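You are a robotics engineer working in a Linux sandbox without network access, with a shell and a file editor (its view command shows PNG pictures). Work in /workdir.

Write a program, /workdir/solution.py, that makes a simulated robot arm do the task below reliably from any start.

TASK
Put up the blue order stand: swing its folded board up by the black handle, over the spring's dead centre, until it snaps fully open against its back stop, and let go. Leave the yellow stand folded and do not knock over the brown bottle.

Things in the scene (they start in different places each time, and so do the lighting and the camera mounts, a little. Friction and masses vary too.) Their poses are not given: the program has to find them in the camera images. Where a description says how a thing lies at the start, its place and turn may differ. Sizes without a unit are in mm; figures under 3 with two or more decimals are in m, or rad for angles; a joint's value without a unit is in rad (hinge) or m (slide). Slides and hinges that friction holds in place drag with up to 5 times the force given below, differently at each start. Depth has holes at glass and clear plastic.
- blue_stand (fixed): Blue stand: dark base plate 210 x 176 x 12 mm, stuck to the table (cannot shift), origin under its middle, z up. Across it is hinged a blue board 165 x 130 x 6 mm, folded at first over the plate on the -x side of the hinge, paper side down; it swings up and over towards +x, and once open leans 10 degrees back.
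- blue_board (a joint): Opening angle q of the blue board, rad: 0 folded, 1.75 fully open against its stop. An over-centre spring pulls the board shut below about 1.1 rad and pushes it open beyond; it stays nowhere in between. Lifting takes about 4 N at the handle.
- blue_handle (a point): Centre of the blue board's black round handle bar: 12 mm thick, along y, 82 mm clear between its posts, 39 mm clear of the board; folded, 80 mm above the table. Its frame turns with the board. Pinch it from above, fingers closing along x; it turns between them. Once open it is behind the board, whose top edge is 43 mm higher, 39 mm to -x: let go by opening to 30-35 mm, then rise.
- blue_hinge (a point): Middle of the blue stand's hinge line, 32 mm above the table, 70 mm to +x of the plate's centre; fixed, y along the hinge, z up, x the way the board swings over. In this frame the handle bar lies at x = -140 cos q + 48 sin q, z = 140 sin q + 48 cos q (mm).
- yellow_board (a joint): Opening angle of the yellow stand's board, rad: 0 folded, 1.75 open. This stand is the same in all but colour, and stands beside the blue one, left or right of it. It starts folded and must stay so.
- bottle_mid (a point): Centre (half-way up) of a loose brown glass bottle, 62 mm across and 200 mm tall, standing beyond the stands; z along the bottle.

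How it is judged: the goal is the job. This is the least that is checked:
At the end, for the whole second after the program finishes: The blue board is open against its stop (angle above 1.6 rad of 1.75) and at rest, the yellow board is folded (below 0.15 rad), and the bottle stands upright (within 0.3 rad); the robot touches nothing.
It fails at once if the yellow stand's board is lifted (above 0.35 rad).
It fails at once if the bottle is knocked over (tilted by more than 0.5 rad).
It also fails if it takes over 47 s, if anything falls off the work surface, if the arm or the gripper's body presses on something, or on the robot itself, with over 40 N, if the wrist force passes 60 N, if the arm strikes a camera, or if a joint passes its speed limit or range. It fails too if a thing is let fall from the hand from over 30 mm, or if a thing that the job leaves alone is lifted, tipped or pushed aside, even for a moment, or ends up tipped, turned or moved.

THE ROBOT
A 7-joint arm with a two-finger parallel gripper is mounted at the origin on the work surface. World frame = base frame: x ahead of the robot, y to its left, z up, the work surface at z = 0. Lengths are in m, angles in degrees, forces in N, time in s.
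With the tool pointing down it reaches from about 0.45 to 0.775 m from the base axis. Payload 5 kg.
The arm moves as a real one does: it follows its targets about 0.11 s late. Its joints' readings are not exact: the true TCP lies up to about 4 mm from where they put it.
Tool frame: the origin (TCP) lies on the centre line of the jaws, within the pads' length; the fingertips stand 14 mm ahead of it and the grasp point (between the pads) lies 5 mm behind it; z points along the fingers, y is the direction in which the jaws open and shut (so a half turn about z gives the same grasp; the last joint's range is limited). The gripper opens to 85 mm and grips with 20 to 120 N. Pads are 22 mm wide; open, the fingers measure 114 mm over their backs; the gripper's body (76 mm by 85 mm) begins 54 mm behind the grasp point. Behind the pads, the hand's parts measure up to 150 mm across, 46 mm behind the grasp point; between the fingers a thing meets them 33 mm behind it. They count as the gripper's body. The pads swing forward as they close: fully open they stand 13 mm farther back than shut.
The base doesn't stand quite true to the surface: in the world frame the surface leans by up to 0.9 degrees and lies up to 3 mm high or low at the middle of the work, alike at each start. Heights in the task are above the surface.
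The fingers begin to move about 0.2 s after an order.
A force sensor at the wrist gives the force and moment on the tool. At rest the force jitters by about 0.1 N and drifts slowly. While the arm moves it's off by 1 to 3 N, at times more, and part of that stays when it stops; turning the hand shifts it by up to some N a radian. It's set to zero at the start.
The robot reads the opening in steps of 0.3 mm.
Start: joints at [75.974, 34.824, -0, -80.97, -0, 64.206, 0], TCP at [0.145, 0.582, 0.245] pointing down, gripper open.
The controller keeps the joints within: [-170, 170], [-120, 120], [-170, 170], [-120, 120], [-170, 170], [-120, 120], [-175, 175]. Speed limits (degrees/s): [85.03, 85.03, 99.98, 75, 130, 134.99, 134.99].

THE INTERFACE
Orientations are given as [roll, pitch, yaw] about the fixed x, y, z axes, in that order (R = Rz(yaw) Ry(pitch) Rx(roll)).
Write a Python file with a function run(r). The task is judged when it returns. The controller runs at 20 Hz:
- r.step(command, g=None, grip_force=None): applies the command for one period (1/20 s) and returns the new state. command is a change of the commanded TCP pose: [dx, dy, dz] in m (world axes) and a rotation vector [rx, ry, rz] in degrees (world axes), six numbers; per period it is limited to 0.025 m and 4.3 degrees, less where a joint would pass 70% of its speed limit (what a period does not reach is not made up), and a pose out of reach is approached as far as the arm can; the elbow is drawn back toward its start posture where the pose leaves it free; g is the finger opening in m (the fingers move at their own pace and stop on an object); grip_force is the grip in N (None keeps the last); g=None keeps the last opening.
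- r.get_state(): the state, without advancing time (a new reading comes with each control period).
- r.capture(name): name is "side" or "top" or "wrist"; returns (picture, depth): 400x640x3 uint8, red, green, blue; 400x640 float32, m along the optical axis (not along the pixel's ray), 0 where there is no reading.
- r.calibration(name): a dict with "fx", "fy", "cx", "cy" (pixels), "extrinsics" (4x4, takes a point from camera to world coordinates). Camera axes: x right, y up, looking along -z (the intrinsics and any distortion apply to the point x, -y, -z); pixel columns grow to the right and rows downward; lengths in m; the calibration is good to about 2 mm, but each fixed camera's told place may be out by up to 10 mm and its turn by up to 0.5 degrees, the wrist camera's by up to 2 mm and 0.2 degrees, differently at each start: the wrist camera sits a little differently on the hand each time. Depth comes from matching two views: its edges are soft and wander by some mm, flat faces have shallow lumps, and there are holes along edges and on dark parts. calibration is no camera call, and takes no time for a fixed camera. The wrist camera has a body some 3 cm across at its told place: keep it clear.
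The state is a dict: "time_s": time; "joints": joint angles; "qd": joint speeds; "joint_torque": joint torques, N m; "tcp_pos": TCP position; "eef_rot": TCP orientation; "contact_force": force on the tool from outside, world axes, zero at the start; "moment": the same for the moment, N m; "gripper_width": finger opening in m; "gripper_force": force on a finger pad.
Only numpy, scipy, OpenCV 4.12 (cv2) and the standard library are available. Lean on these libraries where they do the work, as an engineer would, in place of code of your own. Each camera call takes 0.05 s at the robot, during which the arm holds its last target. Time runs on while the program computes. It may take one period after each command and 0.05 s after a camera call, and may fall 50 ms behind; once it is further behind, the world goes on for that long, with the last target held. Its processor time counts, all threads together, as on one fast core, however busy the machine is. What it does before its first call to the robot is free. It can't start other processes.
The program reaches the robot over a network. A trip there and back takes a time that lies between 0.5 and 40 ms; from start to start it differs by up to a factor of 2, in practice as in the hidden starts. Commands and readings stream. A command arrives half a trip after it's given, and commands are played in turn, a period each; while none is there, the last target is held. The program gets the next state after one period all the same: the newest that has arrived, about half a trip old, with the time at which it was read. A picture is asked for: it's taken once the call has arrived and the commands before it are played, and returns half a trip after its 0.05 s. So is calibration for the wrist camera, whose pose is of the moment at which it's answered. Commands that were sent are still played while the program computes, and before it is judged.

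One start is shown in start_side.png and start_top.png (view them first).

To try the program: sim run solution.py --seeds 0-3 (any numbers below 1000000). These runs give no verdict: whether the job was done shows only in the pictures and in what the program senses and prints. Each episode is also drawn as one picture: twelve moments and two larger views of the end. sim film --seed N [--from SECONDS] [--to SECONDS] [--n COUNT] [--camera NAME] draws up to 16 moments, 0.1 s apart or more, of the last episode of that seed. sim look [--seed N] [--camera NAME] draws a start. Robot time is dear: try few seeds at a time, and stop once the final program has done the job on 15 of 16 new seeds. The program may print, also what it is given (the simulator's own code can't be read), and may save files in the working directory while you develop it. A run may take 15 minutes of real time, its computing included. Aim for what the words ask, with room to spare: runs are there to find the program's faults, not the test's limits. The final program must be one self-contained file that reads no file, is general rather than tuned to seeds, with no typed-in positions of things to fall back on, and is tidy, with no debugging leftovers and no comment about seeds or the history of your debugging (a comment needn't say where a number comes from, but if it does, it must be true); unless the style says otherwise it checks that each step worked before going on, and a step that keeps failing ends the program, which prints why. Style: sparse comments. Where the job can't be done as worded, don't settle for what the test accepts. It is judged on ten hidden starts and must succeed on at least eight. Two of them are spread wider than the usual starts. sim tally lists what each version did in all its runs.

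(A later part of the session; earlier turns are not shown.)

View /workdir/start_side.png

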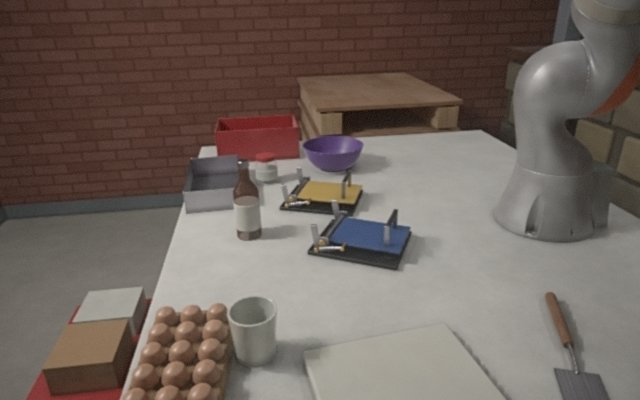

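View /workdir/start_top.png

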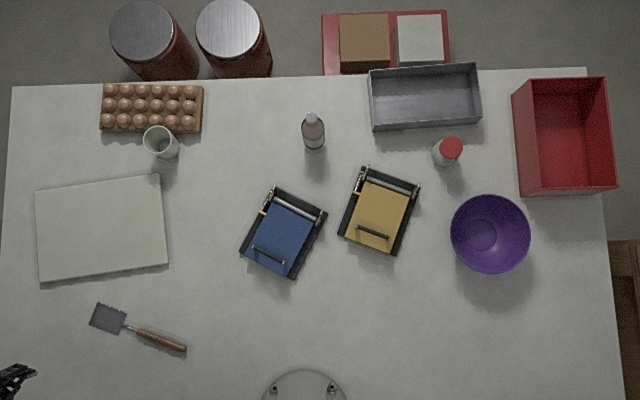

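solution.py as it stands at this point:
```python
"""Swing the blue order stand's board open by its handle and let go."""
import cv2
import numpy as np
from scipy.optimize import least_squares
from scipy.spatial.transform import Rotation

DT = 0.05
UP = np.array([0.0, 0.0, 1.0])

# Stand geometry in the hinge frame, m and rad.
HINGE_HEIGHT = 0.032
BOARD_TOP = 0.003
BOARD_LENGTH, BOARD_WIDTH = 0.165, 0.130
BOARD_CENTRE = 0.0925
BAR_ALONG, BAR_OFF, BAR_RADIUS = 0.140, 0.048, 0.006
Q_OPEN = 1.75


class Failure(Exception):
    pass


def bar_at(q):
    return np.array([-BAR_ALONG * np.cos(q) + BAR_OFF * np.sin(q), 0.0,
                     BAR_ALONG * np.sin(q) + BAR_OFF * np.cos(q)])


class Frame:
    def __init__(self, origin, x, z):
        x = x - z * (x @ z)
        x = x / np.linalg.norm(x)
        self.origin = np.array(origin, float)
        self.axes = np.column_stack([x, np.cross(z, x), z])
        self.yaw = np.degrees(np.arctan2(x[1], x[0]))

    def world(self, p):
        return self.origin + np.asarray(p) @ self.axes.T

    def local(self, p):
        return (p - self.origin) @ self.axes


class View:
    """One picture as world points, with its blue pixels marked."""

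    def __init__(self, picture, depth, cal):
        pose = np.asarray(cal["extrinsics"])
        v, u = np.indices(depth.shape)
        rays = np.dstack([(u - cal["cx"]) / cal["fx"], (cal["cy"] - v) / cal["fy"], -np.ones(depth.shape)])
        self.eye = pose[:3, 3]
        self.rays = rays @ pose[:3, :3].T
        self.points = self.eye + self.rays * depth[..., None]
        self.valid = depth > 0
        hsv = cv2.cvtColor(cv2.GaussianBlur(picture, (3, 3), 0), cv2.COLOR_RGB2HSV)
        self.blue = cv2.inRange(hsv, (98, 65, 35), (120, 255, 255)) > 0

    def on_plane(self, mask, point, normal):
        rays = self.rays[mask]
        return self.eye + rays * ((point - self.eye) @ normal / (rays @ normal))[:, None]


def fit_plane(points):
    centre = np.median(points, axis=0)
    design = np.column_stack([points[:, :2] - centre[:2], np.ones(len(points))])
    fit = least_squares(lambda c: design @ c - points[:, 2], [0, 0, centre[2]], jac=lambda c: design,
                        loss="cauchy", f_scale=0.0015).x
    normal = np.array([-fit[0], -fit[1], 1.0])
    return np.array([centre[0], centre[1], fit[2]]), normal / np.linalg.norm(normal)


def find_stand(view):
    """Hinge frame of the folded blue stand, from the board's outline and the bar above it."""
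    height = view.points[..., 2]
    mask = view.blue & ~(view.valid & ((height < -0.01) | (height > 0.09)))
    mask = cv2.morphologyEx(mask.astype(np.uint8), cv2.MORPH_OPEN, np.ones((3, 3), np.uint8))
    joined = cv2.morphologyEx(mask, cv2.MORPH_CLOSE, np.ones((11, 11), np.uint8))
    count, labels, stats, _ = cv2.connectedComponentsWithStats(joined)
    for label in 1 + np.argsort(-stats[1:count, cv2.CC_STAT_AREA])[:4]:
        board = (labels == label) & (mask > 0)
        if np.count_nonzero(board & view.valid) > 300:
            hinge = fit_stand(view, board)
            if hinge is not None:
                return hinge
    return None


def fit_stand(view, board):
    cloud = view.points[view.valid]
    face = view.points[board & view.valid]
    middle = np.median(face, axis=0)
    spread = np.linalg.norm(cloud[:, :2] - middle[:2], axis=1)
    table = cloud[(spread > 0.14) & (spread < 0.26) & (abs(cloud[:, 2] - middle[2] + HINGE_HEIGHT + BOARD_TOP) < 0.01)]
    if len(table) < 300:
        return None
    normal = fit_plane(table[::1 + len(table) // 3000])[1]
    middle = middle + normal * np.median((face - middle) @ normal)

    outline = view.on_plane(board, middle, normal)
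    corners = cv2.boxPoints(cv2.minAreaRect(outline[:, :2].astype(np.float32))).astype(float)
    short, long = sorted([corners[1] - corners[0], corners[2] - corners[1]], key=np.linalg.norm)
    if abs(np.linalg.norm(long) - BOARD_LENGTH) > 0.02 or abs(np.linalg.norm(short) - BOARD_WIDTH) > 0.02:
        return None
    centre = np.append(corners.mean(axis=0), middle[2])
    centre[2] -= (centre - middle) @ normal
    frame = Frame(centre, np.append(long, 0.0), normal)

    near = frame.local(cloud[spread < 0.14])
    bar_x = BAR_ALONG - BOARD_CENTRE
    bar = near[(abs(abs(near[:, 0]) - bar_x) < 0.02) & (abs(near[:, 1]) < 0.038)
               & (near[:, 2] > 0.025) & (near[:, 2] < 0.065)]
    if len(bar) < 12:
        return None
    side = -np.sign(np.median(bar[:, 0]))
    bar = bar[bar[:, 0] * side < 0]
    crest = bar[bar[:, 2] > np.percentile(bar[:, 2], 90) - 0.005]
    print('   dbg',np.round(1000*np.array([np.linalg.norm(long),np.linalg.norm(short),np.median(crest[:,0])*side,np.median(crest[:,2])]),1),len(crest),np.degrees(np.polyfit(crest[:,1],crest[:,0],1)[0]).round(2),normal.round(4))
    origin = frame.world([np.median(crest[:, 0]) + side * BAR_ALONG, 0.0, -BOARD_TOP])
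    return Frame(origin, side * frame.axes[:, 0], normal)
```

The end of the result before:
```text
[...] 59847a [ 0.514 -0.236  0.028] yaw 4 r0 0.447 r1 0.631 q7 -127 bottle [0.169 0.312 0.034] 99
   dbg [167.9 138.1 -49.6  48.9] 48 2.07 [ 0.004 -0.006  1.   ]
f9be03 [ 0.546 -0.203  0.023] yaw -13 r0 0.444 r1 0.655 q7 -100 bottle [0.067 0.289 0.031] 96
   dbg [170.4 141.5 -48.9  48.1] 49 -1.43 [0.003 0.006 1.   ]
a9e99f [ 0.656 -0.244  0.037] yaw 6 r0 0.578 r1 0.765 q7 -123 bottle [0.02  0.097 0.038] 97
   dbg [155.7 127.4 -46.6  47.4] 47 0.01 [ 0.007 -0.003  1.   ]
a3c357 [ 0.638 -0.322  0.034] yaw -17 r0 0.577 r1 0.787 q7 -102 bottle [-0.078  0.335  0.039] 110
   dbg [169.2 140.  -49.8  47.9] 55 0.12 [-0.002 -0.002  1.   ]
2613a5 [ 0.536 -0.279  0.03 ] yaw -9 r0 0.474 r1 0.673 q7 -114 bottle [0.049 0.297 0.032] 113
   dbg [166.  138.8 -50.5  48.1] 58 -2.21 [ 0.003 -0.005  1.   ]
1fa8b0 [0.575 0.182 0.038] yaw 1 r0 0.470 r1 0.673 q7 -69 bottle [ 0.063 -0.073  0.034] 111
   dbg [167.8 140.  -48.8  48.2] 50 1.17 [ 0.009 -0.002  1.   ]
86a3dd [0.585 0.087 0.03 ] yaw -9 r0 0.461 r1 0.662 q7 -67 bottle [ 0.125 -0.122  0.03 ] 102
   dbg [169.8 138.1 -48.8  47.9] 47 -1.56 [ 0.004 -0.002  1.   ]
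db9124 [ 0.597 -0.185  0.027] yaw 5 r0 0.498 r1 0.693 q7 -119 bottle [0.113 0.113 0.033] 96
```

```bash
cd /workdir; cat > an3.py <<'E'
import pickle,glob,numpy as np,cv2
from solution import *
np.set_printoptions(suppress=True,precision=3)
rows=[]
for n in('75c6bd','3c3e02','0d5f93'):
    o=pickle.load(open(f'data/snap_{n}.pk','rb'));v=View(*o['top']);h=find_stand(v)
    L=h.local(v.points[v.valid]);L=L[(L[:,2]>.145)&(L[:,2]<.25)]-bar_at(1.75);L=L[np.linalg.norm(L[:,:2],axis=1)<.15];print(np.percentile(L,[2,50,98],axis=0))
    rows.append(np.hstack([cv2.resize(o['top'][0][80:280,150:470,::-1],None,fx=2,fy=2,interpolation=2),cv2.resize(o['side'][0][110:310,150:470,::-1],None,fx=2,fy=2,interpolation=2)]))
cv2.imwrite('m.png',np.vstack(rows))
E
python3 an3.py; ls -tr data/snap* | cat -n
```

View /workdir/m.png

```text
   dbg [168.5 139.  -49.8  48.8] 50 2.92 [ 0.005 -0.004  1.   ]
[[0.023 0.004 0.017]
 [0.035 0.016 0.035]
 [0.05  0.033 0.041]]
   dbg [155.9 125.6 -47.7  47.5] 53 -3.44 [ 0.008 -0.004  1.   ]
[[ 0.037 -0.018  0.022]
 [ 0.048 -0.006  0.036]
 [ 0.063  0.007  0.041]]
   dbg [168.5 137.8 -49.3  47.6] 48 2.08 [ 0.004 -0.005  1.   ]
[[ 0.041 -0.114  0.023]
 [ 0.052 -0.102  0.038]
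 [ 0.065 -0.085  0.042]]
     1	data/snap_1fa8b0.pk
     2	data/snap_a9e99f.pk
     3	data/snap_f53824.pk
     4	data/snap_75c6bd.pk
     5	data/snap_cd7dd2.pk
     6	data/snap_db9124.pk
     7	data/snap_04934e.pk
     8	data/snap_2613a5.pk
     9	data/snap_d1ac22.pk
    10	data/snap_c76781.pk
    11	data/snap_86a3dd.pk
    12	data/snap_161195.pk
    13	data/snap_82c917.pk
    14	data/snap_fecffb.pk
    15	data/snap_f35679.pk
    16	data/snap_a3c357.pk
    17	data/snap_3c3e02.pk
    18	data/snap_f9be03.pk
    19	data/snap_5392d1.pk
    20	data/snap_250489.pk
    21	data/snap_6db245.pk
    22	data/snap_542612.pk
    23	data/snap_59847a.pk
    24	data/snap_0d5f93.pk
```

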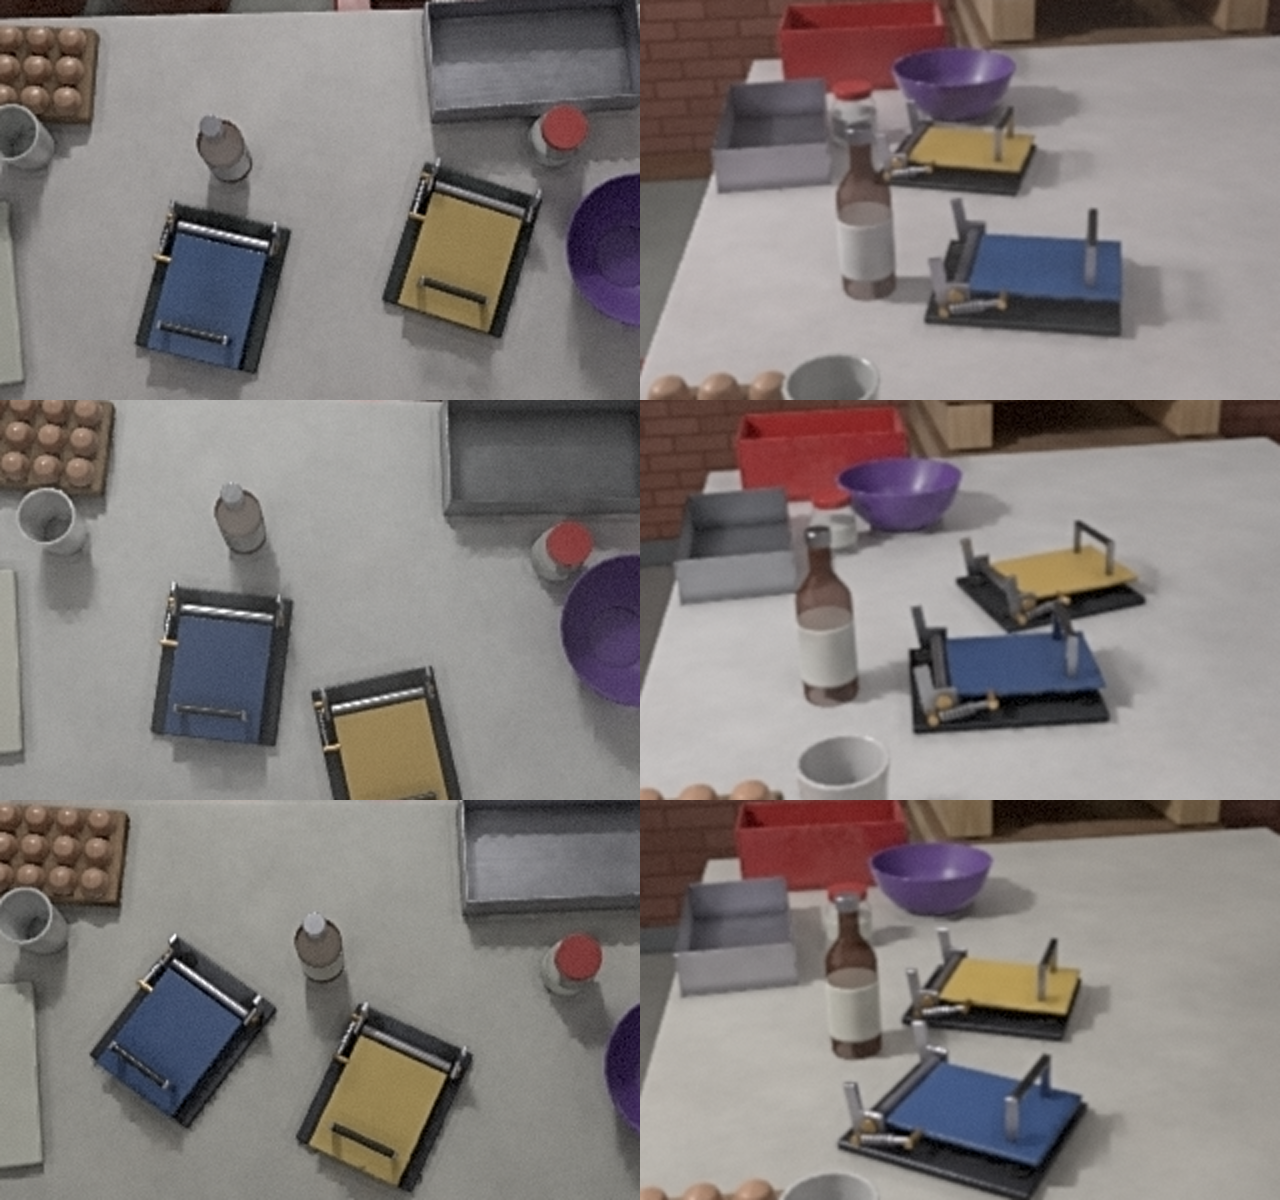

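```bash
cd /workdir; cat > ex2.py <<'E'
import numpy as np,pickle
def run(r):
    o={}
    for g in(.032,.022,.012):
        for i in range(22): s=r.step(np.zeros(6),g=g)
        o[g]=(*r.capture('wrist'),r.calibration('wrist'),s);print(s['gripper_width'])
    pickle.dump(o,open('data/ex2.pk','wb'))
E
sim run ex2.py --seeds 4
cat > an4.py <<'E'
import pickle,numpy as np,cv2
from solution import *
o=pickle.load(open('data/ex2.pk','rb'));rows=[]
for g,(im,d,c,s) in o.items():
    v=View(im,d,c);R=Rotation.from_euler('xyz',s['eef_rot'],degrees=True).as_matrix()
    m=v.valid&(d<.17)&(cv2.morphologyEx(np.where(d>0,d,cv2.medianBlur(d,5)),cv2.MORPH_GRADIENT,np.ones((3,3)))<.006)
    L=(v.points[m]-s['tcp_pos'])@R*1000
    print(g,'cam',(v.eye-s['tcp_pos'])@R)
    for z in range(15,-90,-5):
        k=abs(L[:,2]-z)<2.5
        if k.sum()>10: print(z,'y',np.percentile(L[k,1],[.5,99.5]).round(),'x',np.percentile(L[k,0],[50,99]).round())
    a=np.full((400,640,3),255,'u1')
    col=cv2.applyColorMap(np.clip(L[:,0]*6,0,255).astype('u1')[:,None],cv2.COLORMAP_JET)[:,0]
    for p,cc in zip(L,col): cv2.circle(a,(int(320+p[1]*3.5),int(330+p[2]*3.5)),1,cc.tolist(),-1)
    for k in range(-80,81,20): cv2.line(a,(320+int(k*3.5),0),(320+int(k*3.5),400),(0,0,0));cv2.line(a,(0,330+int(k*3.5)),(640,330+int(k*3.5)),(0,0,0))
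    rows.append(np.hstack([im[...,::-1],a]))
cv2.imwrite('m.png',np.vstack(rows))
E
python3 an4.py
```

View /workdir/m.png

```text
seed 4: ran (4.8 s)
  peaks (forces smoothed over 0.04 s; joint_speed as a share of its limit): {'wrist_N': 0.08, 'joint_speed': 0.0}
  printed:
    0.031856999999999996
    0.022098999999999997
    0.012053999999999999
seed 4 drawn, picture: /workdir/pics/film_26_4.png
1 run
0.032 cam [ 0.07099369 -0.01764242 -0.13017046]
5 y [-27.  27.] x [12. 13.]
0 y [-28.  28.] x [ 9. 13.]
-5 y [-28.  28.] x [ 9. 13.]
-10 y [-28.  27.] x [ 9. 13.]
-15 y [-28.  27.] x [12. 13.]
-20 y [-23.  21.] x [12. 13.]
-25 y [-22.  22.] x [10. 14.]
-30 y [-36.  35.] x [13. 15.]
-35 y [-46.  45.] x [13. 15.]
-40 y [-48.  48.] x [ 8. 15.]
-45 y [-50.  50.] x [ 6. 14.]
-50 y [-52.  52.] x [13. 18.]
-55 y [-55.  54.] x [13. 19.]
-60 y [-56.  56.] x [12. 19.]
-65 y [-59.  58.] x [13. 19.]
-70 y [-61.  61.] x [13. 19.]
-75 y [-63.  62.] x [13. 20.]
-80 y [-65.  57.] x [13. 22.]
-85 y [-65.  54.] x [20. 22.]
0.022 cam [ 0.07100079 -0.01763535 -0.13017568]
5 y [-22.  21.] x [12. 13.]
0 y [-24.  23.] x [ 9. 13.]
-5 y [-23.  23.] x [12. 13.]
-10 y [-23.  23.] x [12. 13.]
-15 y [-24.  21.] x [12. 13.]
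-20 y [-17.  17.] x [12. 13.]
-25 y [-23.  17.] x [ 6. 14.]
-30 y [-34.  31.] x [13. 15.]
-35 y [-42.  40.] x [13. 15.]
-40 y [-44.  44.] x [ 8. 15.]
-45 y [-47.  47.] x [12. 14.]
-50 y [-49.  48.] x [13. 18.]
-55 y [-52.  52.] x [14. 19.]
-60 y [-55.  54.] x [12. 19.]
-65 y [-57.  57.] x [13. 19.]
-70 y [-60.  59.] x [13. 19.]
-75 y [-63.  60.] x [12. 20.]
-80 y [-64.  57.] x [13. 22.]
-85 y [-62.  53.] x [20. 22.]
0.012 cam [ 0.07101048 -0.01761287 -0.1302215 ]
5 y [-18.  16.] x [12. 13.]
0 y [-18.  17.] x [12. 13.]
-5 y [-18.  18.] x [12. 13.]
-10 y [-18.  18.] x [12. 13.]
-15 y [-18.  18.] x [12. 13.]
-20 y [-12.  11.] x [12. 13.]
-25 y [-18.  11.] x [ 8. 14.]
-30 y [-26.  27.] x [13. 15.]
-35 y [-37.  36.] x [13. 15.]
-40 y [-40.  38.] x [10. 15.]
-45 y [-44.  43.] x [12. 14.]
-50 y [-47.  47.] x [13. 18.]
-55 y [-50.  49.] x [13. 19.]
-60 y [-52.  53.] x [12. 19.]
-65 y [-56.  56.] x [13. 19.]
-70 y [-59.  59.] x [13. 19.]
-75 y [-62.  59.] x [12. 19.]
-80 y [-62.  58.] x [13. 22.]
-85 y [-59.  32.] x [20. 22.]
```

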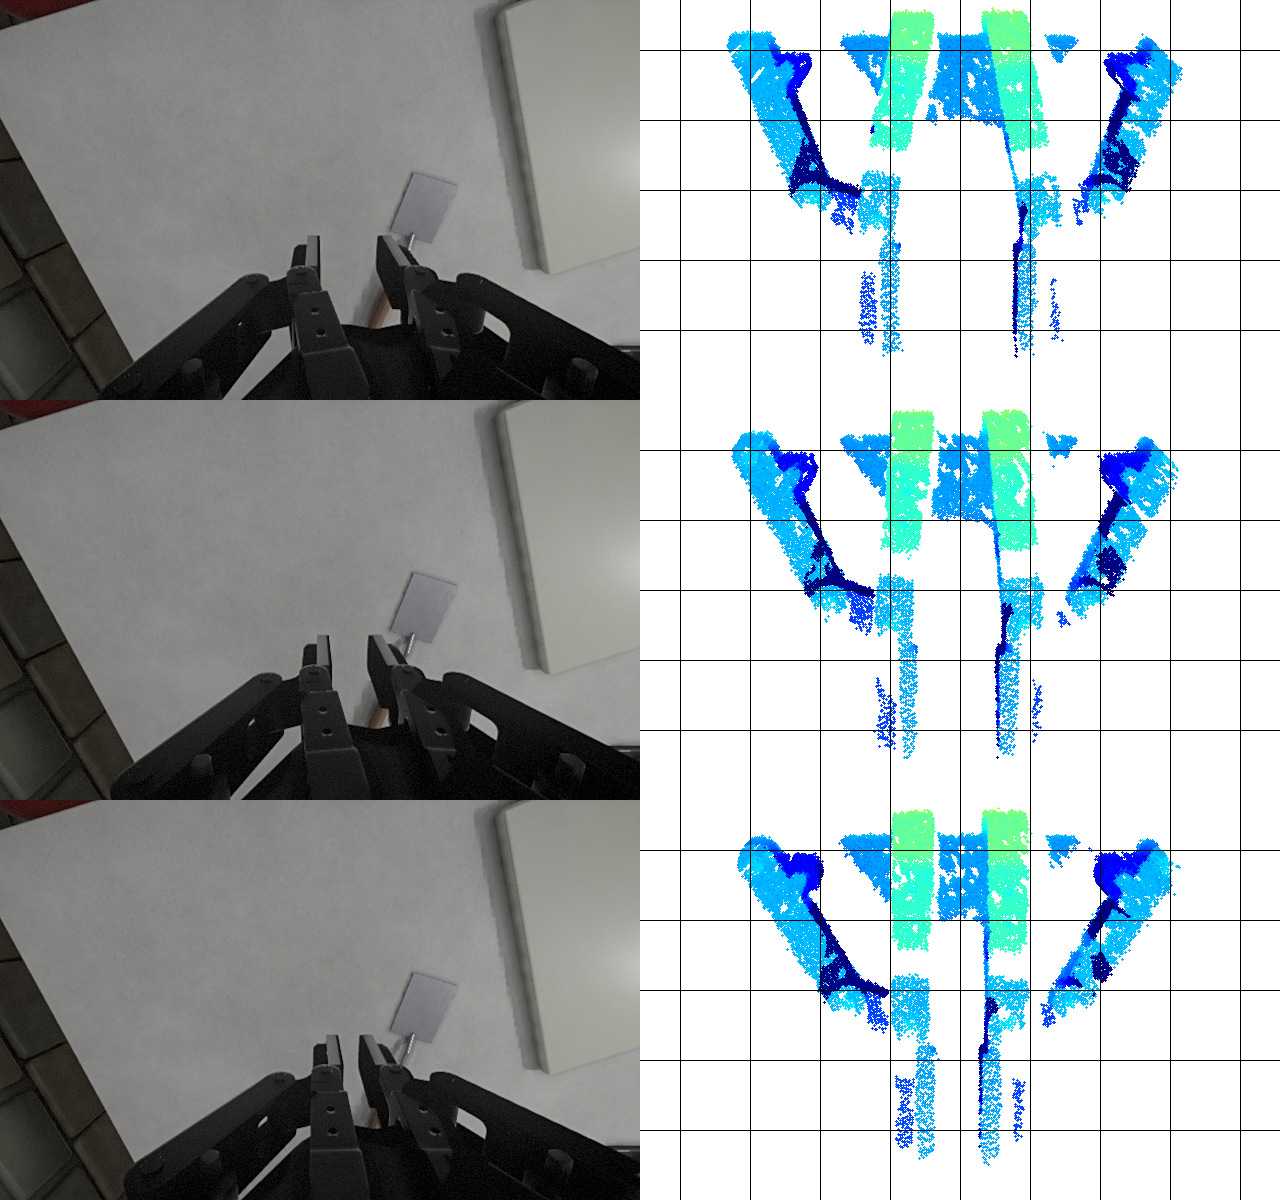

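```bash
cd /workdir; cat > solution.py <<'E'
"""Swing the blue order stand's board open by its handle, and let go."""
import itertools
from collections import namedtuple

import cv2
import numpy as np
from scipy.optimize import least_squares
from scipy.spatial.transform import Rotation

DT = 0.05
UP = np.array([0.0, 0.0, 1.0])

# The stand in its hinge frame (m, rad).
HINGE_HEIGHT = 0.032
BOARD_LENGTH, BOARD_WIDTH, BOARD_HALF_THICKNESS = 0.165, 0.130, 0.003
BOARD_CENTRE = 0.0925
BAR_ALONG, BAR_OFF, BAR_THICKNESS = 0.140, 0.048, 0.012
Q_OPEN = 1.75

BOTTLE_HEIGHT = 0.200
BOTTLE_PROFILE = ([0.135, 0.165], [0.031, 0.015])  # heights, radii

SHOULDER = np.array([0.0, 0.0, 0.36])
WRIST_TO_TCP = 0.2855
WRIST_REACH = (0.44, 0.805)

LOOK_HEIGHT = 0.27
APPROACH_OPENING = 0.040
GRIP_FORCE = 25.0
GRIP_DEPTH = (0.004, -0.002)  # TCP past the bar's centre, folded and open
BACK_OUT = 0.024
FORCE_LIMIT = 30.0
LAST_RETRY_TIME = 26.0

# Place along the bar, sideways roll, final lean towards +x (degrees), final board angle, opening to let go.
Plan = namedtuple("Plan", "shift roll lean q opening")


class Failure(Exception):
    pass


def ease(u):
    return 0.5 - 0.5 * np.cos(np.pi * u)


def ramp(seconds):
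    steps = max(int(np.ceil(seconds / DT)), 1)
    return ease(np.arange(1, steps + 1) / steps)


def bar_at(q):
    return np.array([-BAR_ALONG * np.cos(q) + BAR_OFF * np.sin(q), 0.0,
                     BAR_ALONG * np.sin(q) + BAR_OFF * np.cos(q)])


class Frame:
    def __init__(self, origin, x, z):
        x = x - z * (x @ z)
        x = x / np.linalg.norm(x)
        self.origin = np.array(origin, float)
        self.axes = np.column_stack([x, np.cross(z, x), z])

    def world(self, p):
        return self.origin + np.asarray(p) @ self.axes.T

    def local(self, p):
        return (p - self.origin) @ self.axes


# ---------------------------------------------------------------- seeing

class View:
    """One picture as world points, with its blue pixels marked."""

    def __init__(self, r, camera):
        picture, depth = r.capture(camera)
        cal = r.calibration(camera)
        pose = np.asarray(cal["extrinsics"])
        v, u = np.indices(depth.shape)
        rays = np.dstack([(u - cal["cx"]) / cal["fx"], (cal["cy"] - v) / cal["fy"], -np.ones(depth.shape)])
        self.eye = pose[:3, 3]
        self.rays = rays @ pose[:3, :3].T
        self.points = self.eye + self.rays * depth[..., None]
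        self.valid = depth > 0
        self.cloud = self.points[self.valid]
        hsv = cv2.cvtColor(cv2.GaussianBlur(picture, (3, 3), 0), cv2.COLOR_RGB2HSV)
        self.blue = cv2.inRange(hsv, (98, 65, 35), (120, 255, 255)) > 0

    def on_plane(self, mask, point, normal):
        rays = self.rays[mask]
        return self.eye + rays * ((point - self.eye) @ normal / (rays @ normal))[:, None]


def plane_normal(points):
    centre = np.median(points, axis=0)
    design = np.column_stack([points[:, :2] - centre[:2], np.ones(len(points))])
    slope = least_squares(lambda c: design @ c - points[:, 2], [0, 0, centre[2]], jac=lambda c: design,
                          loss="cauchy", f_scale=0.0015).x
    normal = np.array([-slope[0], -slope[1], 1.0])
    return normal / np.linalg.norm(normal)


def find_stand(view):
    """Hinge frame of the folded blue stand, or None."""
    height = view.points[..., 2]
    mask = view.blue & ~(view.valid & ((height < -0.01) | (height > 0.09)))
    mask = cv2.morphologyEx(mask.astype(np.uint8), cv2.MORPH_OPEN, np.ones((3, 3), np.uint8))
    joined = cv2.morphologyEx(mask, cv2.MORPH_CLOSE, np.ones((11, 11), np.uint8))
    _, labels, stats, _ = cv2.connectedComponentsWithStats(joined)
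    for label in 1 + np.argsort(-stats[1:, cv2.CC_STAT_AREA])[:4]:
        board = (labels == label) & (mask > 0)
        if np.count_nonzero(board & view.valid) > 300:
            hinge = fit_stand(view, board)
            if hinge is not None:
                return hinge
    return None


def fit_stand(view, board):
    """The table gives the tilt, the board's outline the turn, and the bar the end and exact place."""
    face = view.points[board & view.valid]
    middle = np.median(face, axis=0)
    spread = np.linalg.norm(view.cloud[:, :2] - middle[:2], axis=1)
    level = view.cloud[:, 2] - middle[2] + HINGE_HEIGHT + BOARD_HALF_THICKNESS
    table = view.cloud[(spread > 0.14) & (spread < 0.26) & (abs(level) < 0.01)]
    if len(table) < 300:
        return None
    normal = plane_normal(table[::1 + len(table) // 3000])
    middle = middle + normal * np.median((face - middle) @ normal)

    outline = view.on_plane(board, middle, normal)
    corners = cv2.boxPoints(cv2.minAreaRect(outline[:, :2].astype(np.float32))).astype(float)
    short, long = sorted([corners[1] - corners[0], corners[2] - corners[1]], key=np.linalg.norm)
    if abs(np.linalg.norm(long) - BOARD_LENGTH) > 0.025 or abs(np.linalg.norm(short) - BOARD_WIDTH) > 0.025:
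        return None
    centre = np.append(corners.mean(axis=0), middle[2])
    centre[2] -= (centre - middle) @ normal
    frame = Frame(centre, np.append(long, 0.0), normal)

    near = frame.local(view.cloud[spread < 0.14])
    bar = near[(abs(abs(near[:, 0]) - (BAR_ALONG - BOARD_CENTRE)) < 0.02) & (abs(near[:, 1]) < 0.038)
               & (near[:, 2] > 0.025) & (near[:, 2] < 0.065)]
    if len(bar) < 12:
        return None
    way = -np.sign(np.median(bar[:, 0]))
    bar = bar[bar[:, 0] * way < 0]
    crest = bar[bar[:, 2] > np.percentile(bar[:, 2], 90) - 0.005]
    origin = frame.world([np.median(crest[:, 0]) + way * BAR_ALONG, 0.0, -BOARD_HALF_THICKNESS])
    return Frame(origin, way * frame.axes[:, 0], normal)


def find_bottle(view, hinge):
    """World position of the bottle's cap if it stands near the end of the swing, else None."""
    points = hinge.local(view.cloud)
    near = np.linalg.norm(points[:, :2] - bar_at(Q_OPEN)[:2], axis=1) < 0.18
    cap = points[near & (abs(points[:, 2] + HINGE_HEIGHT - BOTTLE_HEIGHT) < 0.018)]
    if len(cap) < 15:
        return None
    cap = cap[np.linalg.norm(cap[:, :2] - np.median(cap[:, :2], axis=0), axis=1) < 0.025]
    if len(cap) < 15:
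        return None
    return hinge.world(np.median(cap[cap[:, 2] > np.percentile(cap[:, 2], 80) - 0.005], axis=0))


def board_angle(view, hinge):
    points = hinge.local(view.cloud)
    radius = np.hypot(points[:, 0], points[:, 2])
    angle = np.arctan2(points[:, 2], -points[:, 0])
    face = (abs(points[:, 1]) < 0.04) & (radius > 0.07) & (radius < 0.125) & (angle > -0.1) & (angle < 1.95)
    if np.count_nonzero(face) < 100:
        return None
    q = np.median(angle[face])
    return q + np.sign(q - 1.0) * BOARD_HALF_THICKNESS / np.median(radius[face])


# -------------------------------------------------------------- planning

def hand_outline(opening):
    """Points on the outside of the hand: along the jaws' travel, across the pads, up from the TCP."""
    half = opening / 2
    rise = np.arange(-0.014, 0.085, 0.003)
    back = np.interp(rise, [-0.014, 0.026, 0.035, 0.080], [half + 0.012, half + 0.012, half + 0.031, 0.065])
    side = np.interp(rise, [0.020, 0.030, 0.045, 0.050], [0.011, 0.014, 0.014, 0.019])
    points = [np.column_stack([a * back, b * side, rise]) for a in (-1, -0.6, 0.6, 1) for b in (-1, 0, 1)]
    around = np.linspace(0, 2 * np.pi, 32, endpoint=False)
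    points += [np.column_stack([0.043 * np.cos(around), 0.038 * np.sin(around), np.full(32, z)])
               for z in (0.060, 0.080)]
    return np.vstack(points)


def hand_pose(q, shift, roll, lean):
    """TCP and the hand's turn from upright, in the hinge frame, when holding the bar at board angle q."""
    turn = Rotation.from_euler("xy", [roll, lean], degrees=True).as_matrix()
    depth = np.interp(q, [0.0, Q_OPEN], GRIP_DEPTH)
    return bar_at(q) + [0.0, shift, 0.0] - depth * turn[:, 2], turn


def wrist_distance(hinge, tcp, turn):
    return np.linalg.norm(hinge.world(tcp + WRIST_TO_TCP * turn[:, 2]) - SHOULDER)


def board_clearance(points, q):
    along = -points[:, 0] * np.cos(q) + points[:, 2] * np.sin(q) - BOARD_CENTRE - BOARD_LENGTH / 2
    off = points[:, 0] * np.sin(q) + points[:, 2] * np.cos(q) - BOARD_HALF_THICKNESS
    return corner_distance(along, off)


def bottle_clearance(points, cap):
    if cap is None:
        return np.inf
    height = points[:, 2] + HINGE_HEIGHT
    radial = np.hypot(points[:, 0] - cap[0], points[:, 1] - cap[1]) - np.interp(height, *BOTTLE_PROFILE)
    return corner_distance(radial, height - BOTTLE_HEIGHT)


def corner_distance(a, b):
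    """Least signed distance of points (a, b) from the solid where both are negative."""
    return np.where((a > 0) & (b > 0), np.hypot(a, b), np.maximum(a, b)).min()


def plan_swing(hinge, cap):
    """Pick the end pose that best keeps the hand off the bottle and the board, within the arm's reach."""
    cap = None if cap is None else hinge.local(cap)
    outlines = {opening: hand_outline(opening) for opening in (BAR_THICKNESS, 0.020, 0.030)}

    def lack(have, want):
        return max(want - have, 0.0) * 1000

    def awkwardness(p):
        return 60 * abs(p.shift) + 0.08 * abs(p.roll) + 0.05 * abs(p.lean - 20) + 40 * (1.73 - p.q) \
            + 200 * (0.030 - p.opening)

    plans = [Plan(*p) for p in itertools.product((0, -0.01, 0.01, -0.02, 0.02), range(-24, 25, 8), range(-4, 25, 4),
                                                 (1.73, 1.65, 1.57, 1.49), (0.030, 0.020))]
    best, least, least_room = None, np.inf, None
    for p in sorted(plans, key=awkwardness):
        cost = awkwardness(p)
        if cost >= least:
            break
        tcp, turn = hand_pose(p.q, p.shift, p.roll, p.lean)
        if wrist_distance(hinge, tcp + BACK_OUT * turn[:, 2], turn) > WRIST_REACH[1]:
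            continue
        shut = tcp + outlines[BAR_THICKNESS] @ turn.T
        opened = tcp + outlines[p.opening] @ turn.T
        room = bottle_clearance(opened, cap)
        cost += 3 * lack(board_clearance(shut, p.q), 0.004) + 0.4 * lack(board_clearance(opened, Q_OPEN), 0.006)
        cost += 0.4 * lack(room, 0.020) + 6 * lack(room, 0.008)
        if cost < least:
            best, least, least_room = p, cost, room
    if best is None:
        raise Failure("the open handle is out of the arm's reach")
    if least_room < 0.002:
        raise Failure("the bottle stands too close behind the stand for the hand to pass")
    return best


def first_lean(hinge, plan):
    """Upright, unless the folded handle is so near the base that the wrist must lean outwards."""
    for lean in range(0, 25, 2):
        if wrist_distance(hinge, *hand_pose(0.0, plan.shift, plan.roll, lean)) > WRIST_REACH[0]:
            return lean
    raise Failure("the folded handle is too near the arm's base")


# ---------------------------------------------------------------- moving

class Arm:
    def __init__(self, r):
        self.r = r
        self.state = r.get_state()
        self.opening = APPROACH_OPENING
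        self.adopt_pose()
        self.tare()

    def adopt_pose(self):
        self.pos = np.array(self.state["tcp_pos"], float)
        self.rot = Rotation.from_euler("xyz", self.state["eef_rot"], degrees=True)

    def tare(self):
        self.zero = np.array(self.state["contact_force"], float)

    @property
    def force(self):
        return self.state["contact_force"] - self.zero

    @property
    def holds_bar(self):
        return abs(self.state["gripper_width"] - BAR_THICKNESS) < 0.005

    def step(self, pos, rot):
        turn = (rot * self.rot.inv()).as_rotvec(degrees=True)
        self.state = self.r.step(np.r_[pos - self.pos, turn], g=self.opening, grip_force=GRIP_FORCE)
        self.pos, self.rot = pos, rot

    def wait(self, seconds):
        for _ in range(round(seconds / DT)):
            self.step(self.pos, self.rot)

    def move(self, pos, rot, speed=0.25, limit=FORCE_LIMIT):
        """Go round the base at an eased pace. Stops and returns False on meeting a force."""
        start, end = (np.array([np.hypot(p[0], p[1]), np.arctan2(p[1], p[0]), p[2]]) for p in (self.pos, pos))
        first, turn = self.rot, (rot * self.rot.inv()).as_rotvec()
        length = np.linalg.norm((end - start) * [1, start[0], 1])
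        swivel = abs(turn[2] - (end[1] - start[1]))
        for u in ramp(max(length / speed, np.linalg.norm(turn[:2]) / 0.4, swivel / 0.85, 0.4)):
            radius, bearing, z = start + u * (end - start)
            self.step(np.array([radius * np.cos(bearing), radius * np.sin(bearing), z]),
                      Rotation.from_rotvec(u * turn) * first)
            if np.linalg.norm(self.force) > limit:
                return False
        return True

    def go(self, pos, rot):
        """Free move that ends at rest on the target."""
        for _ in range(3):
            if not self.move(pos, rot):
                raise Failure("the hand met something on a free move")
            self.wait(0.35)
            self.adopt_pose()
            if np.linalg.norm(self.pos - pos) < 0.001 and (self.rot * rot.inv()).magnitude() < 0.01:
                return
        raise Failure("the arm cannot reach a pose it needs")


class Job:
    def __init__(self, r):
        self.r = r
        self.arm = Arm(r)
        for camera in ("top", "side", "top"):
            view = View(r, camera)
            self.hinge = find_stand(view)
            if self.hinge is not None:
                break
        else:
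            raise Failure("no folded blue stand in the fixed cameras' pictures")
        self.cap = find_bottle(view, self.hinge)

        # Of the two equal grasps, take the one nearer the start unless the last joint would run out.
        bar, x = self.hinge.world(bar_at(0.0)), self.hinge.axes[:, 0]
        askew = np.degrees(np.arctan2(x[1], x[0]) - np.arctan2(bar[1], bar[0]))
        self.side = 1 if askew < 50 else -1
        self.upright = np.array([[0, self.side, 0], [self.side, 0, 0], [0, 0, -1]])

    def in_world(self, tcp, turn):
        return self.hinge.world(tcp), Rotation.from_matrix(self.hinge.axes @ turn @ self.upright)

    def look_from(self, x, y):
        pos, rot = self.in_world([x, y, LOOK_HEIGHT - HINGE_HEIGHT], np.eye(3))
        radius = np.hypot(pos[0], pos[1])
        pos[:2] *= np.clip(radius, 0.45, 0.72) / radius
        self.arm.go(pos, rot)
        return View(self.r, "wrist")

    def survey(self):
        """Measure the stand, and the bottle if it is near, with the wrist camera."""
        if self.cap is not None:
            x, y, _ = self.hinge.local(self.cap)
            cap = find_bottle(self.look_from(x - 0.08, y - 0.02 * self.side), self.hinge)
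            if cap is not None:
                self.cap = cap
        for x in (-0.125, -0.08):
            hinge = find_stand(self.look_from(x, -0.035 * self.side))
            if hinge is not None and np.linalg.norm(hinge.origin - self.hinge.origin) < 0.04:
                self.hinge = hinge
                return
        raise Failure("the wrist camera does not see the folded blue stand")

    def grasp(self, plan, lean):
        arm = self.arm
        tcp, turn = hand_pose(0.0, plan.shift, plan.roll, lean)
        arm.opening = APPROACH_OPENING
        arm.go(*self.in_world(tcp + 0.045 * turn[:, 2], turn))
        arm.tare()
        if not arm.move(*self.in_world(tcp, turn), speed=0.05, limit=8.0):
            print("the fingers met something on the way down to the handle")
            return False
        arm.wait(0.25)
        arm.tare()
        arm.opening = 0.0
        for _ in range(round(1.2 / DT)):
            self.follow(0.0, plan, lean)
        if not arm.holds_bar:
            print("the fingers did not close on the handle")
        return arm.holds_bar

    def follow(self, q, plan, lean):
        """One step holding the bar; the hinge estimate yields to force along the arc's radius."""
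        radial = self.hinge.axes @ bar_at(q) / np.hypot(BAR_ALONG, BAR_OFF)
        push = self.arm.force @ radial
        self.hinge.origin += radial * np.clip(3e-5 * (push - np.clip(push, -4.0, 4.0)), -4e-4, 4e-4)
        self.arm.step(*self.in_world(*hand_pose(q, plan.shift, plan.roll, lean)))

    def swing(self, plan, lean):
        arm = self.arm
        path = [(u * plan.q, lean + u * (plan.lean - lean)) for u in ramp(5.5)]
        for i, (q, tilt) in enumerate(path):
            self.follow(q, plan, tilt)
            if not arm.holds_bar:
                print(f"the handle slipped at {q:.2f} rad")
                return
            if q > 1.6 and arm.force @ self.hinge.axes @ bar_at(q + np.pi / 2) < -10.0 * np.hypot(BAR_ALONG, BAR_OFF):
                break
            if np.linalg.norm(arm.force) > FORCE_LIMIT:
                print(f"the board resists at {q:.2f} rad; folding it back")
                for q, tilt in path[i::-1]:
                    self.follow(q, plan, tilt)
                break
        arm.wait(0.2)

    def let_go(self, opening):
        """Open, back out along the fingers, then rise above the board and the bottle."""
        arm = self.arm
        arm.opening = opening
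        arm.wait(0.7)
        if not arm.move(arm.pos - BACK_OUT * arm.rot.apply(UP), arm.rot, speed=0.035):
            raise Failure("the fingers are caught on the stand")
        pos = arm.pos.copy()
        pos[2] = self.hinge.origin[2] - HINGE_HEIGHT + LOOK_HEIGHT - 0.02
        lean_back = Rotation.from_rotvec(-0.15 * self.hinge.axes[:, 1])
        if not arm.move(pos, lean_back * arm.rot, speed=0.08):
            raise Failure("the hand is caught on the way up")

    def measure_board(self):
        for x in (-0.09, -0.14):
            q = board_angle(self.look_from(x, -0.035 * self.side), self.hinge)
            if q is not None:
                return q
        raise Failure("the wrist camera does not see the board")

    def attempt(self):
        self.survey()
        plan = plan_swing(self.hinge, self.cap)
        lean = first_lean(self.hinge, plan)
        if self.grasp(plan, lean):
            self.swing(plan, lean)
        self.let_go(plan.opening)
        return self.measure_board()


def run(r):
    try:
        job = Job(r)
        while True:
            q = job.attempt()
            if q > 1.65:
                print(f"the blue board stands open at {q:.2f} rad")
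                return
            if job.arm.state["time_s"] > LAST_RETRY_TIME:
                raise Failure(f"the board is at {q:.2f} rad and there is no time for another try")
    except Failure as why:
        print(f"stopped: {why}")
E
cat > plantest.py <<'E'
import pickle,glob,time,numpy as np
from solution import *
class Fake:
    def __init__(s,o): s.o=o
    def capture(s,n): return s.o[n][:2]
    def calibration(s,n): return s.o[n][2]
def rep(h,cap):
    t=time.time()
    try:p=plan_swing(h,cap)
    except Failure as e: return str(e)
    t=time.time()-t
    tcp,T=hand_pose(p.q,p.shift,p.roll,p.lean)
    sh=tcp+hand_outline(.012)@T.T;op=tcp+hand_outline(p.opening)@T.T
    return f"{tuple(p)} l0 {first_lean(h,p)} shut {board_clearance(sh,p.q)*1e3:.1f} open {board_clearance(op,1.75)*1e3:.1f} bottle {bottle_clearance(op,None if cap is None else h.local(cap))*1e3:.1f} t {t:.2f}"
if __name__=='__main__':
  import os
  for i,f in enumerate(sorted(glob.glob('data/snap*'),key=os.path.getmtime)):
    r=Fake(pickle.load(open(f,'rb')));v=View(r,'top');h=find_stand(v);cap=find_bottle(v,h);hs=find_stand(View(r,'side'))
    print(i+1,'r1 %.3f'%np.hypot(*h.world(bar_at(1.75))[:2]),None if cap is None else ((h.local(cap)-bar_at(1.75))*1e3).round()[:2],rep(h,cap),'side',None if hs is None else ((hs.origin-h.origin)*1e3).round())
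  for r1 in(.68,.74,.78,.81,.83):
    h=Frame([r1-.072,0,.032],np.array([1.,0,0]),UP)
    for c in(None,(25,0),(35,0),(45,0),(60,0),(80,0),(40,40)):
        print(r1,c,rep(h,None if c is None else h.world(bar_at(1.75)+[c[0]/1e3,c[1]/1e3,.04])))
E
python3 plantest.py
```

```text
1 r1 0.673 [ 73. -83.] (0, 0, 20, 1.73, 0.03) l0 0 shut 18.1 open 10.1 bottle 47.6 t 0.00 side [ 6. 18. -8.]
2 r1 0.765 [ 25. 108.] (0.02, 0, 8, 1.73, 0.03) l0 0 shut 6.8 open 0.1 bottle 43.6 t 0.02 side None
3 r1 0.662 None (0, 0, 20, 1.73, 0.03) l0 0 shut 18.1 open 10.1 bottle inf t 0.00 side None
4 r1 0.679 [35. 17.] (-0.02, 16, 24, 1.65, 0.02) l0 0 shut 22.0 open 5.9 bottle 16.9 t 0.11 side [ 3.  2. -2.]
5 r1 0.644 None (0, 0, 20, 1.73, 0.03) l0 2 shut 18.1 open 10.1 bottle inf t 0.00 side [-1. 21. -1.]
6 r1 0.693 [122. 121.] (0, 0, 20, 1.73, 0.03) l0 0 shut 18.1 open 10.1 bottle 94.8 t 0.00 side [ 4. 12.  3.]
7 r1 0.644 None (0, 0, 20, 1.73, 0.03) l0 2 shut 18.1 open 10.1 bottle inf t 0.00 side [-4.  6.  1.]
8 r1 0.673 None (0, 0, 20, 1.73, 0.03) l0 0 shut 18.1 open 10.1 bottle inf t 0.00 side [ 8. 17.  3.]
9 r1 0.607 None (0, 0, 20, 1.73, 0.03) l0 4 shut 18.1 open 10.1 bottle inf t 0.00 side [10. 14.  1.]
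10 r1 0.787 None (0, 0, 4, 1.65, 0.03) l0 0 shut 7.2 open -3.5 bottle inf t 0.04 side [ -7.   7. -15.]
11 r1 0.662 [ 126. -125.] (0, 0, 20, 1.73, 0.03) l0 0 shut 18.1 open 10.1 bottle 99.5 t 0.00 side [24. -2.  4.]
12 r1 0.670 None (0, 0, 20, 1.73, 0.03) l0 0 shut 18.1 open 10.1 bottle inf t 0.00 side [ 9. -3.  5.]
13 r1 0.605 None (0, 0, 20, 1.73, 0.03) l0 2 shut 18.1 open 10.1 bottle inf t 0.00 side [ 1. -2. -1.]
14 r1 0.675 None (0, 0, 20, 1.73, 0.03) l0 0 shut 18.1 open 10.1 bottle inf t 0.00 side [-12.  -7.  -3.]
15 r1 0.706 None (0, 0, 16, 1.73, 0.03) l0 0 shut 14.3 open 6.4 bottle inf t 0.00 side None
16 r1 0.787 None (0, -8, 4, 1.65, 0.03) l0 0 shut 6.0 open -4.8 bottle inf t 0.04 side None
17 r1 0.679 [46. -6.] (0.02, -24, 16, 1.73, 0.02) l0 0 shut 9.1 open 3.3 bottle 8.7 t 0.14 side [12.  7.  6.]
18 r1 0.655 None (0, 0, 20, 1.73, 0.03) l0 0 shut 18.1 open 10.1 bottle inf t 0.00 side [ 0. 18.  4.]
19 r1 0.698 None (0, 0, 20, 1.73, 0.03) l0 0 shut 18.1 open 10.1 bottle inf t 0.00 side None
20 r1 0.673 None (0, 0, 20, 1.73, 0.03) l0 0 shut 18.1 open 10.1 bottle inf t 0.00 side [10. -3.  7.]
21 r1 0.681 [165. -47.] (0, 0, 20, 1.73, 0.03) l0 0 shut 18.1 open 10.1 bottle 70.6 t 0.00 side [-17.  -9. -15.]
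22 r1 0.713 [109. 109.] (0, 0, 16, 1.73, 0.03) l0 0 shut 14.3 open 6.4 bottle 82.5 t 0.00 side [-1. -2. -8.]
23 r1 0.631 None (0, 0, 20, 1.73, 0.03) l0 0 shut 18.1 open 10.1 bottle inf t 0.00 side None
24 r1 0.726 [  51. -103.] (0, 0, 16, 1.73, 0.03) l0 0 shut 14.3 open 6.4 bottle 58.6 t 0.00 side [-3.  4.  1.]
0.68 None (0, 0, 20, 1.73, 0.03) l0 0 shut 18.1 open 10.1 bottle inf t 0.00
0.68 (25, 0) (-0.01, 0, -4, 1.57, 0.02) l0 0 shut 4.1 open -8.5 bottle 8.0 t 0.20
0.68 (35, 0) (0, 0, -4, 1.57, 0.02) l0 0 shut 4.1 open -8.5 bottle 12.8 t 0.20
0.68 (45, 0) (-0.02, 24, 20, 1.65, 0.02) l0 0 shut 16.5 open 2.2 bottle 8.4 t 0.20
0.68 (60, 0) (-0.02, 24, 20, 1.73, 0.03) l0 0 shut 12.6 open 3.5 bottle 8.3 t 0.11
0.68 (80, 0) (0, 0, 8, 1.73, 0.03) l0 0 shut 6.8 open 0.1 bottle 10.8 t 0.07
0.68 (40, 40) (-0.02, 0, 16, 1.73, 0.03) l0 0 shut 14.3 open 6.4 bottle 20.6 t 0.00
0.74 None (0, 0, 8, 1.73, 0.03) l0 0 shut 6.8 open 0.1 bottle inf t 0.01
0.74 (25, 0) (-0.01, 0, -4, 1.57, 0.02) l0 0 shut 4.1 open -8.5 bottle 8.0 t 0.15
0.74 (35, 0) (0, 0, -4, 1.57, 0.02) l0 0 shut 4.1 open -8.5 bottle 12.8 t 0.15
0.74 (45, 0) (0, 0, -4, 1.57, 0.02) l0 0 shut 4.1 open -8.5 bottle 20.0 t 0.15
0.74 (60, 0) (0, 0, 4, 1.65, 0.02) l0 0 shut 7.2 open -2.0 bottle 13.4 t 0.11
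0.74 (80, 0) (0, 0, 8, 1.73, 0.03) l0 0 shut 6.8 open 0.1 bottle 10.8 t 0.05
0.74 (40, 40) (-0.02, 0, 8, 1.73, 0.03) l0 0 shut 6.8 open 0.1 bottle 25.6 t 0.02
0.78 None (0, 0, 4, 1.65, 0.03) l0 0 shut 7.2 open -3.5 bottle inf t 0.04
0.78 (25, 0) (-0.01, 0, -4, 1.57, 0.02) l0 0 shut 4.1 open -8.5 bottle 8.0 t 0.11
0.78 (35, 0) (0, 0, -4, 1.57, 0.02) l0 0 shut 4.1 open -8.5 bottle 12.8 t 0.11
0.78 (45, 0) (0, 0, -4, 1.57, 0.02) l0 0 shut 4.1 open -8.5 bottle 20.0 t 0.11
0.78 (60, 0) (0, 0, 4, 1.65, 0.02) l0 0 shut 7.2 open -2.0 bottle 13.4 t 0.08
0.78 (80, 0) (0, 0, 4, 1.65, 0.03) l0 0 shut 7.2 open -3.5 bottle 27.1 t 0.04
0.78 (40, 40) (-0.01, 0, 4, 1.65, 0.03) l0 0 shut 7.2 open -3.5 bottle 21.4 t 0.05
0.81 None (0, 0, 0, 1.57, 0.03) l0 0 shut 7.6 open -11.0 bottle inf t 0.07
0.81 (25, 0) (-0.01, 0, -4, 1.57, 0.02) l0 0 shut 4.1 open -8.5 bottle 8.0 t 0.08
0.81 (35, 0) (0, 0, -4, 1.57, 0.02) l0 0 shut 4.1 open -8.5 bottle 12.8 t 0.08
0.81 (45, 0) (0, 0, -4, 1.57, 0.02) l0 0 shut 4.1 open -8.5 bottle 20.0 t 0.08
0.81 (60, 0) (0, 0, 0, 1.57, 0.03) l0 0 shut 7.6 open -11.0 bottle 24.8 t 0.07
0.81 (80, 0) (0, 0, 0, 1.57, 0.03) l0 0 shut 7.6 open -11.0 bottle 43.2 t 0.07
0.81 (40, 40) (0, 0, 0, 1.57, 0.02) l0 0 shut 7.6 open -6.7 bottle 21.9 t 0.07
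0.83 None (0, 0, -4, 1.57, 0.03) l0 0 shut 4.1 open -12.7 bottle inf t 0.06
0.83 (25, 0) (-0.01, 0, -4, 1.57, 0.02) l0 0 shut 4.1 open -8.5 bottle 8.0 t 0.06
0.83 (35, 0) (0, 0, -4, 1.57, 0.02) l0 0 shut 4.1 open -8.5 bottle 12.8 t 0.06
0.83 (45, 0) (0, 0, -4, 1.57, 0.02) l0 0 shut 4.1 open -8.5 bottle 20.0 t 0.06
0.83 (60, 0) (0, 0, -4, 1.57, 0.03) l0 0 shut 4.1 open -12.7 bottle 28.7 t 0.06
0.83 (80, 0) (0, 0, -4, 1.57, 0.03) l0 0 shut 4.1 open -12.7 bottle 47.2 t 0.06
0.83 (40, 40) (0, 0, -4, 1.57, 0.03) l0 0 shut 4.1 open -12.7 bottle 22.3 t 0.06
```

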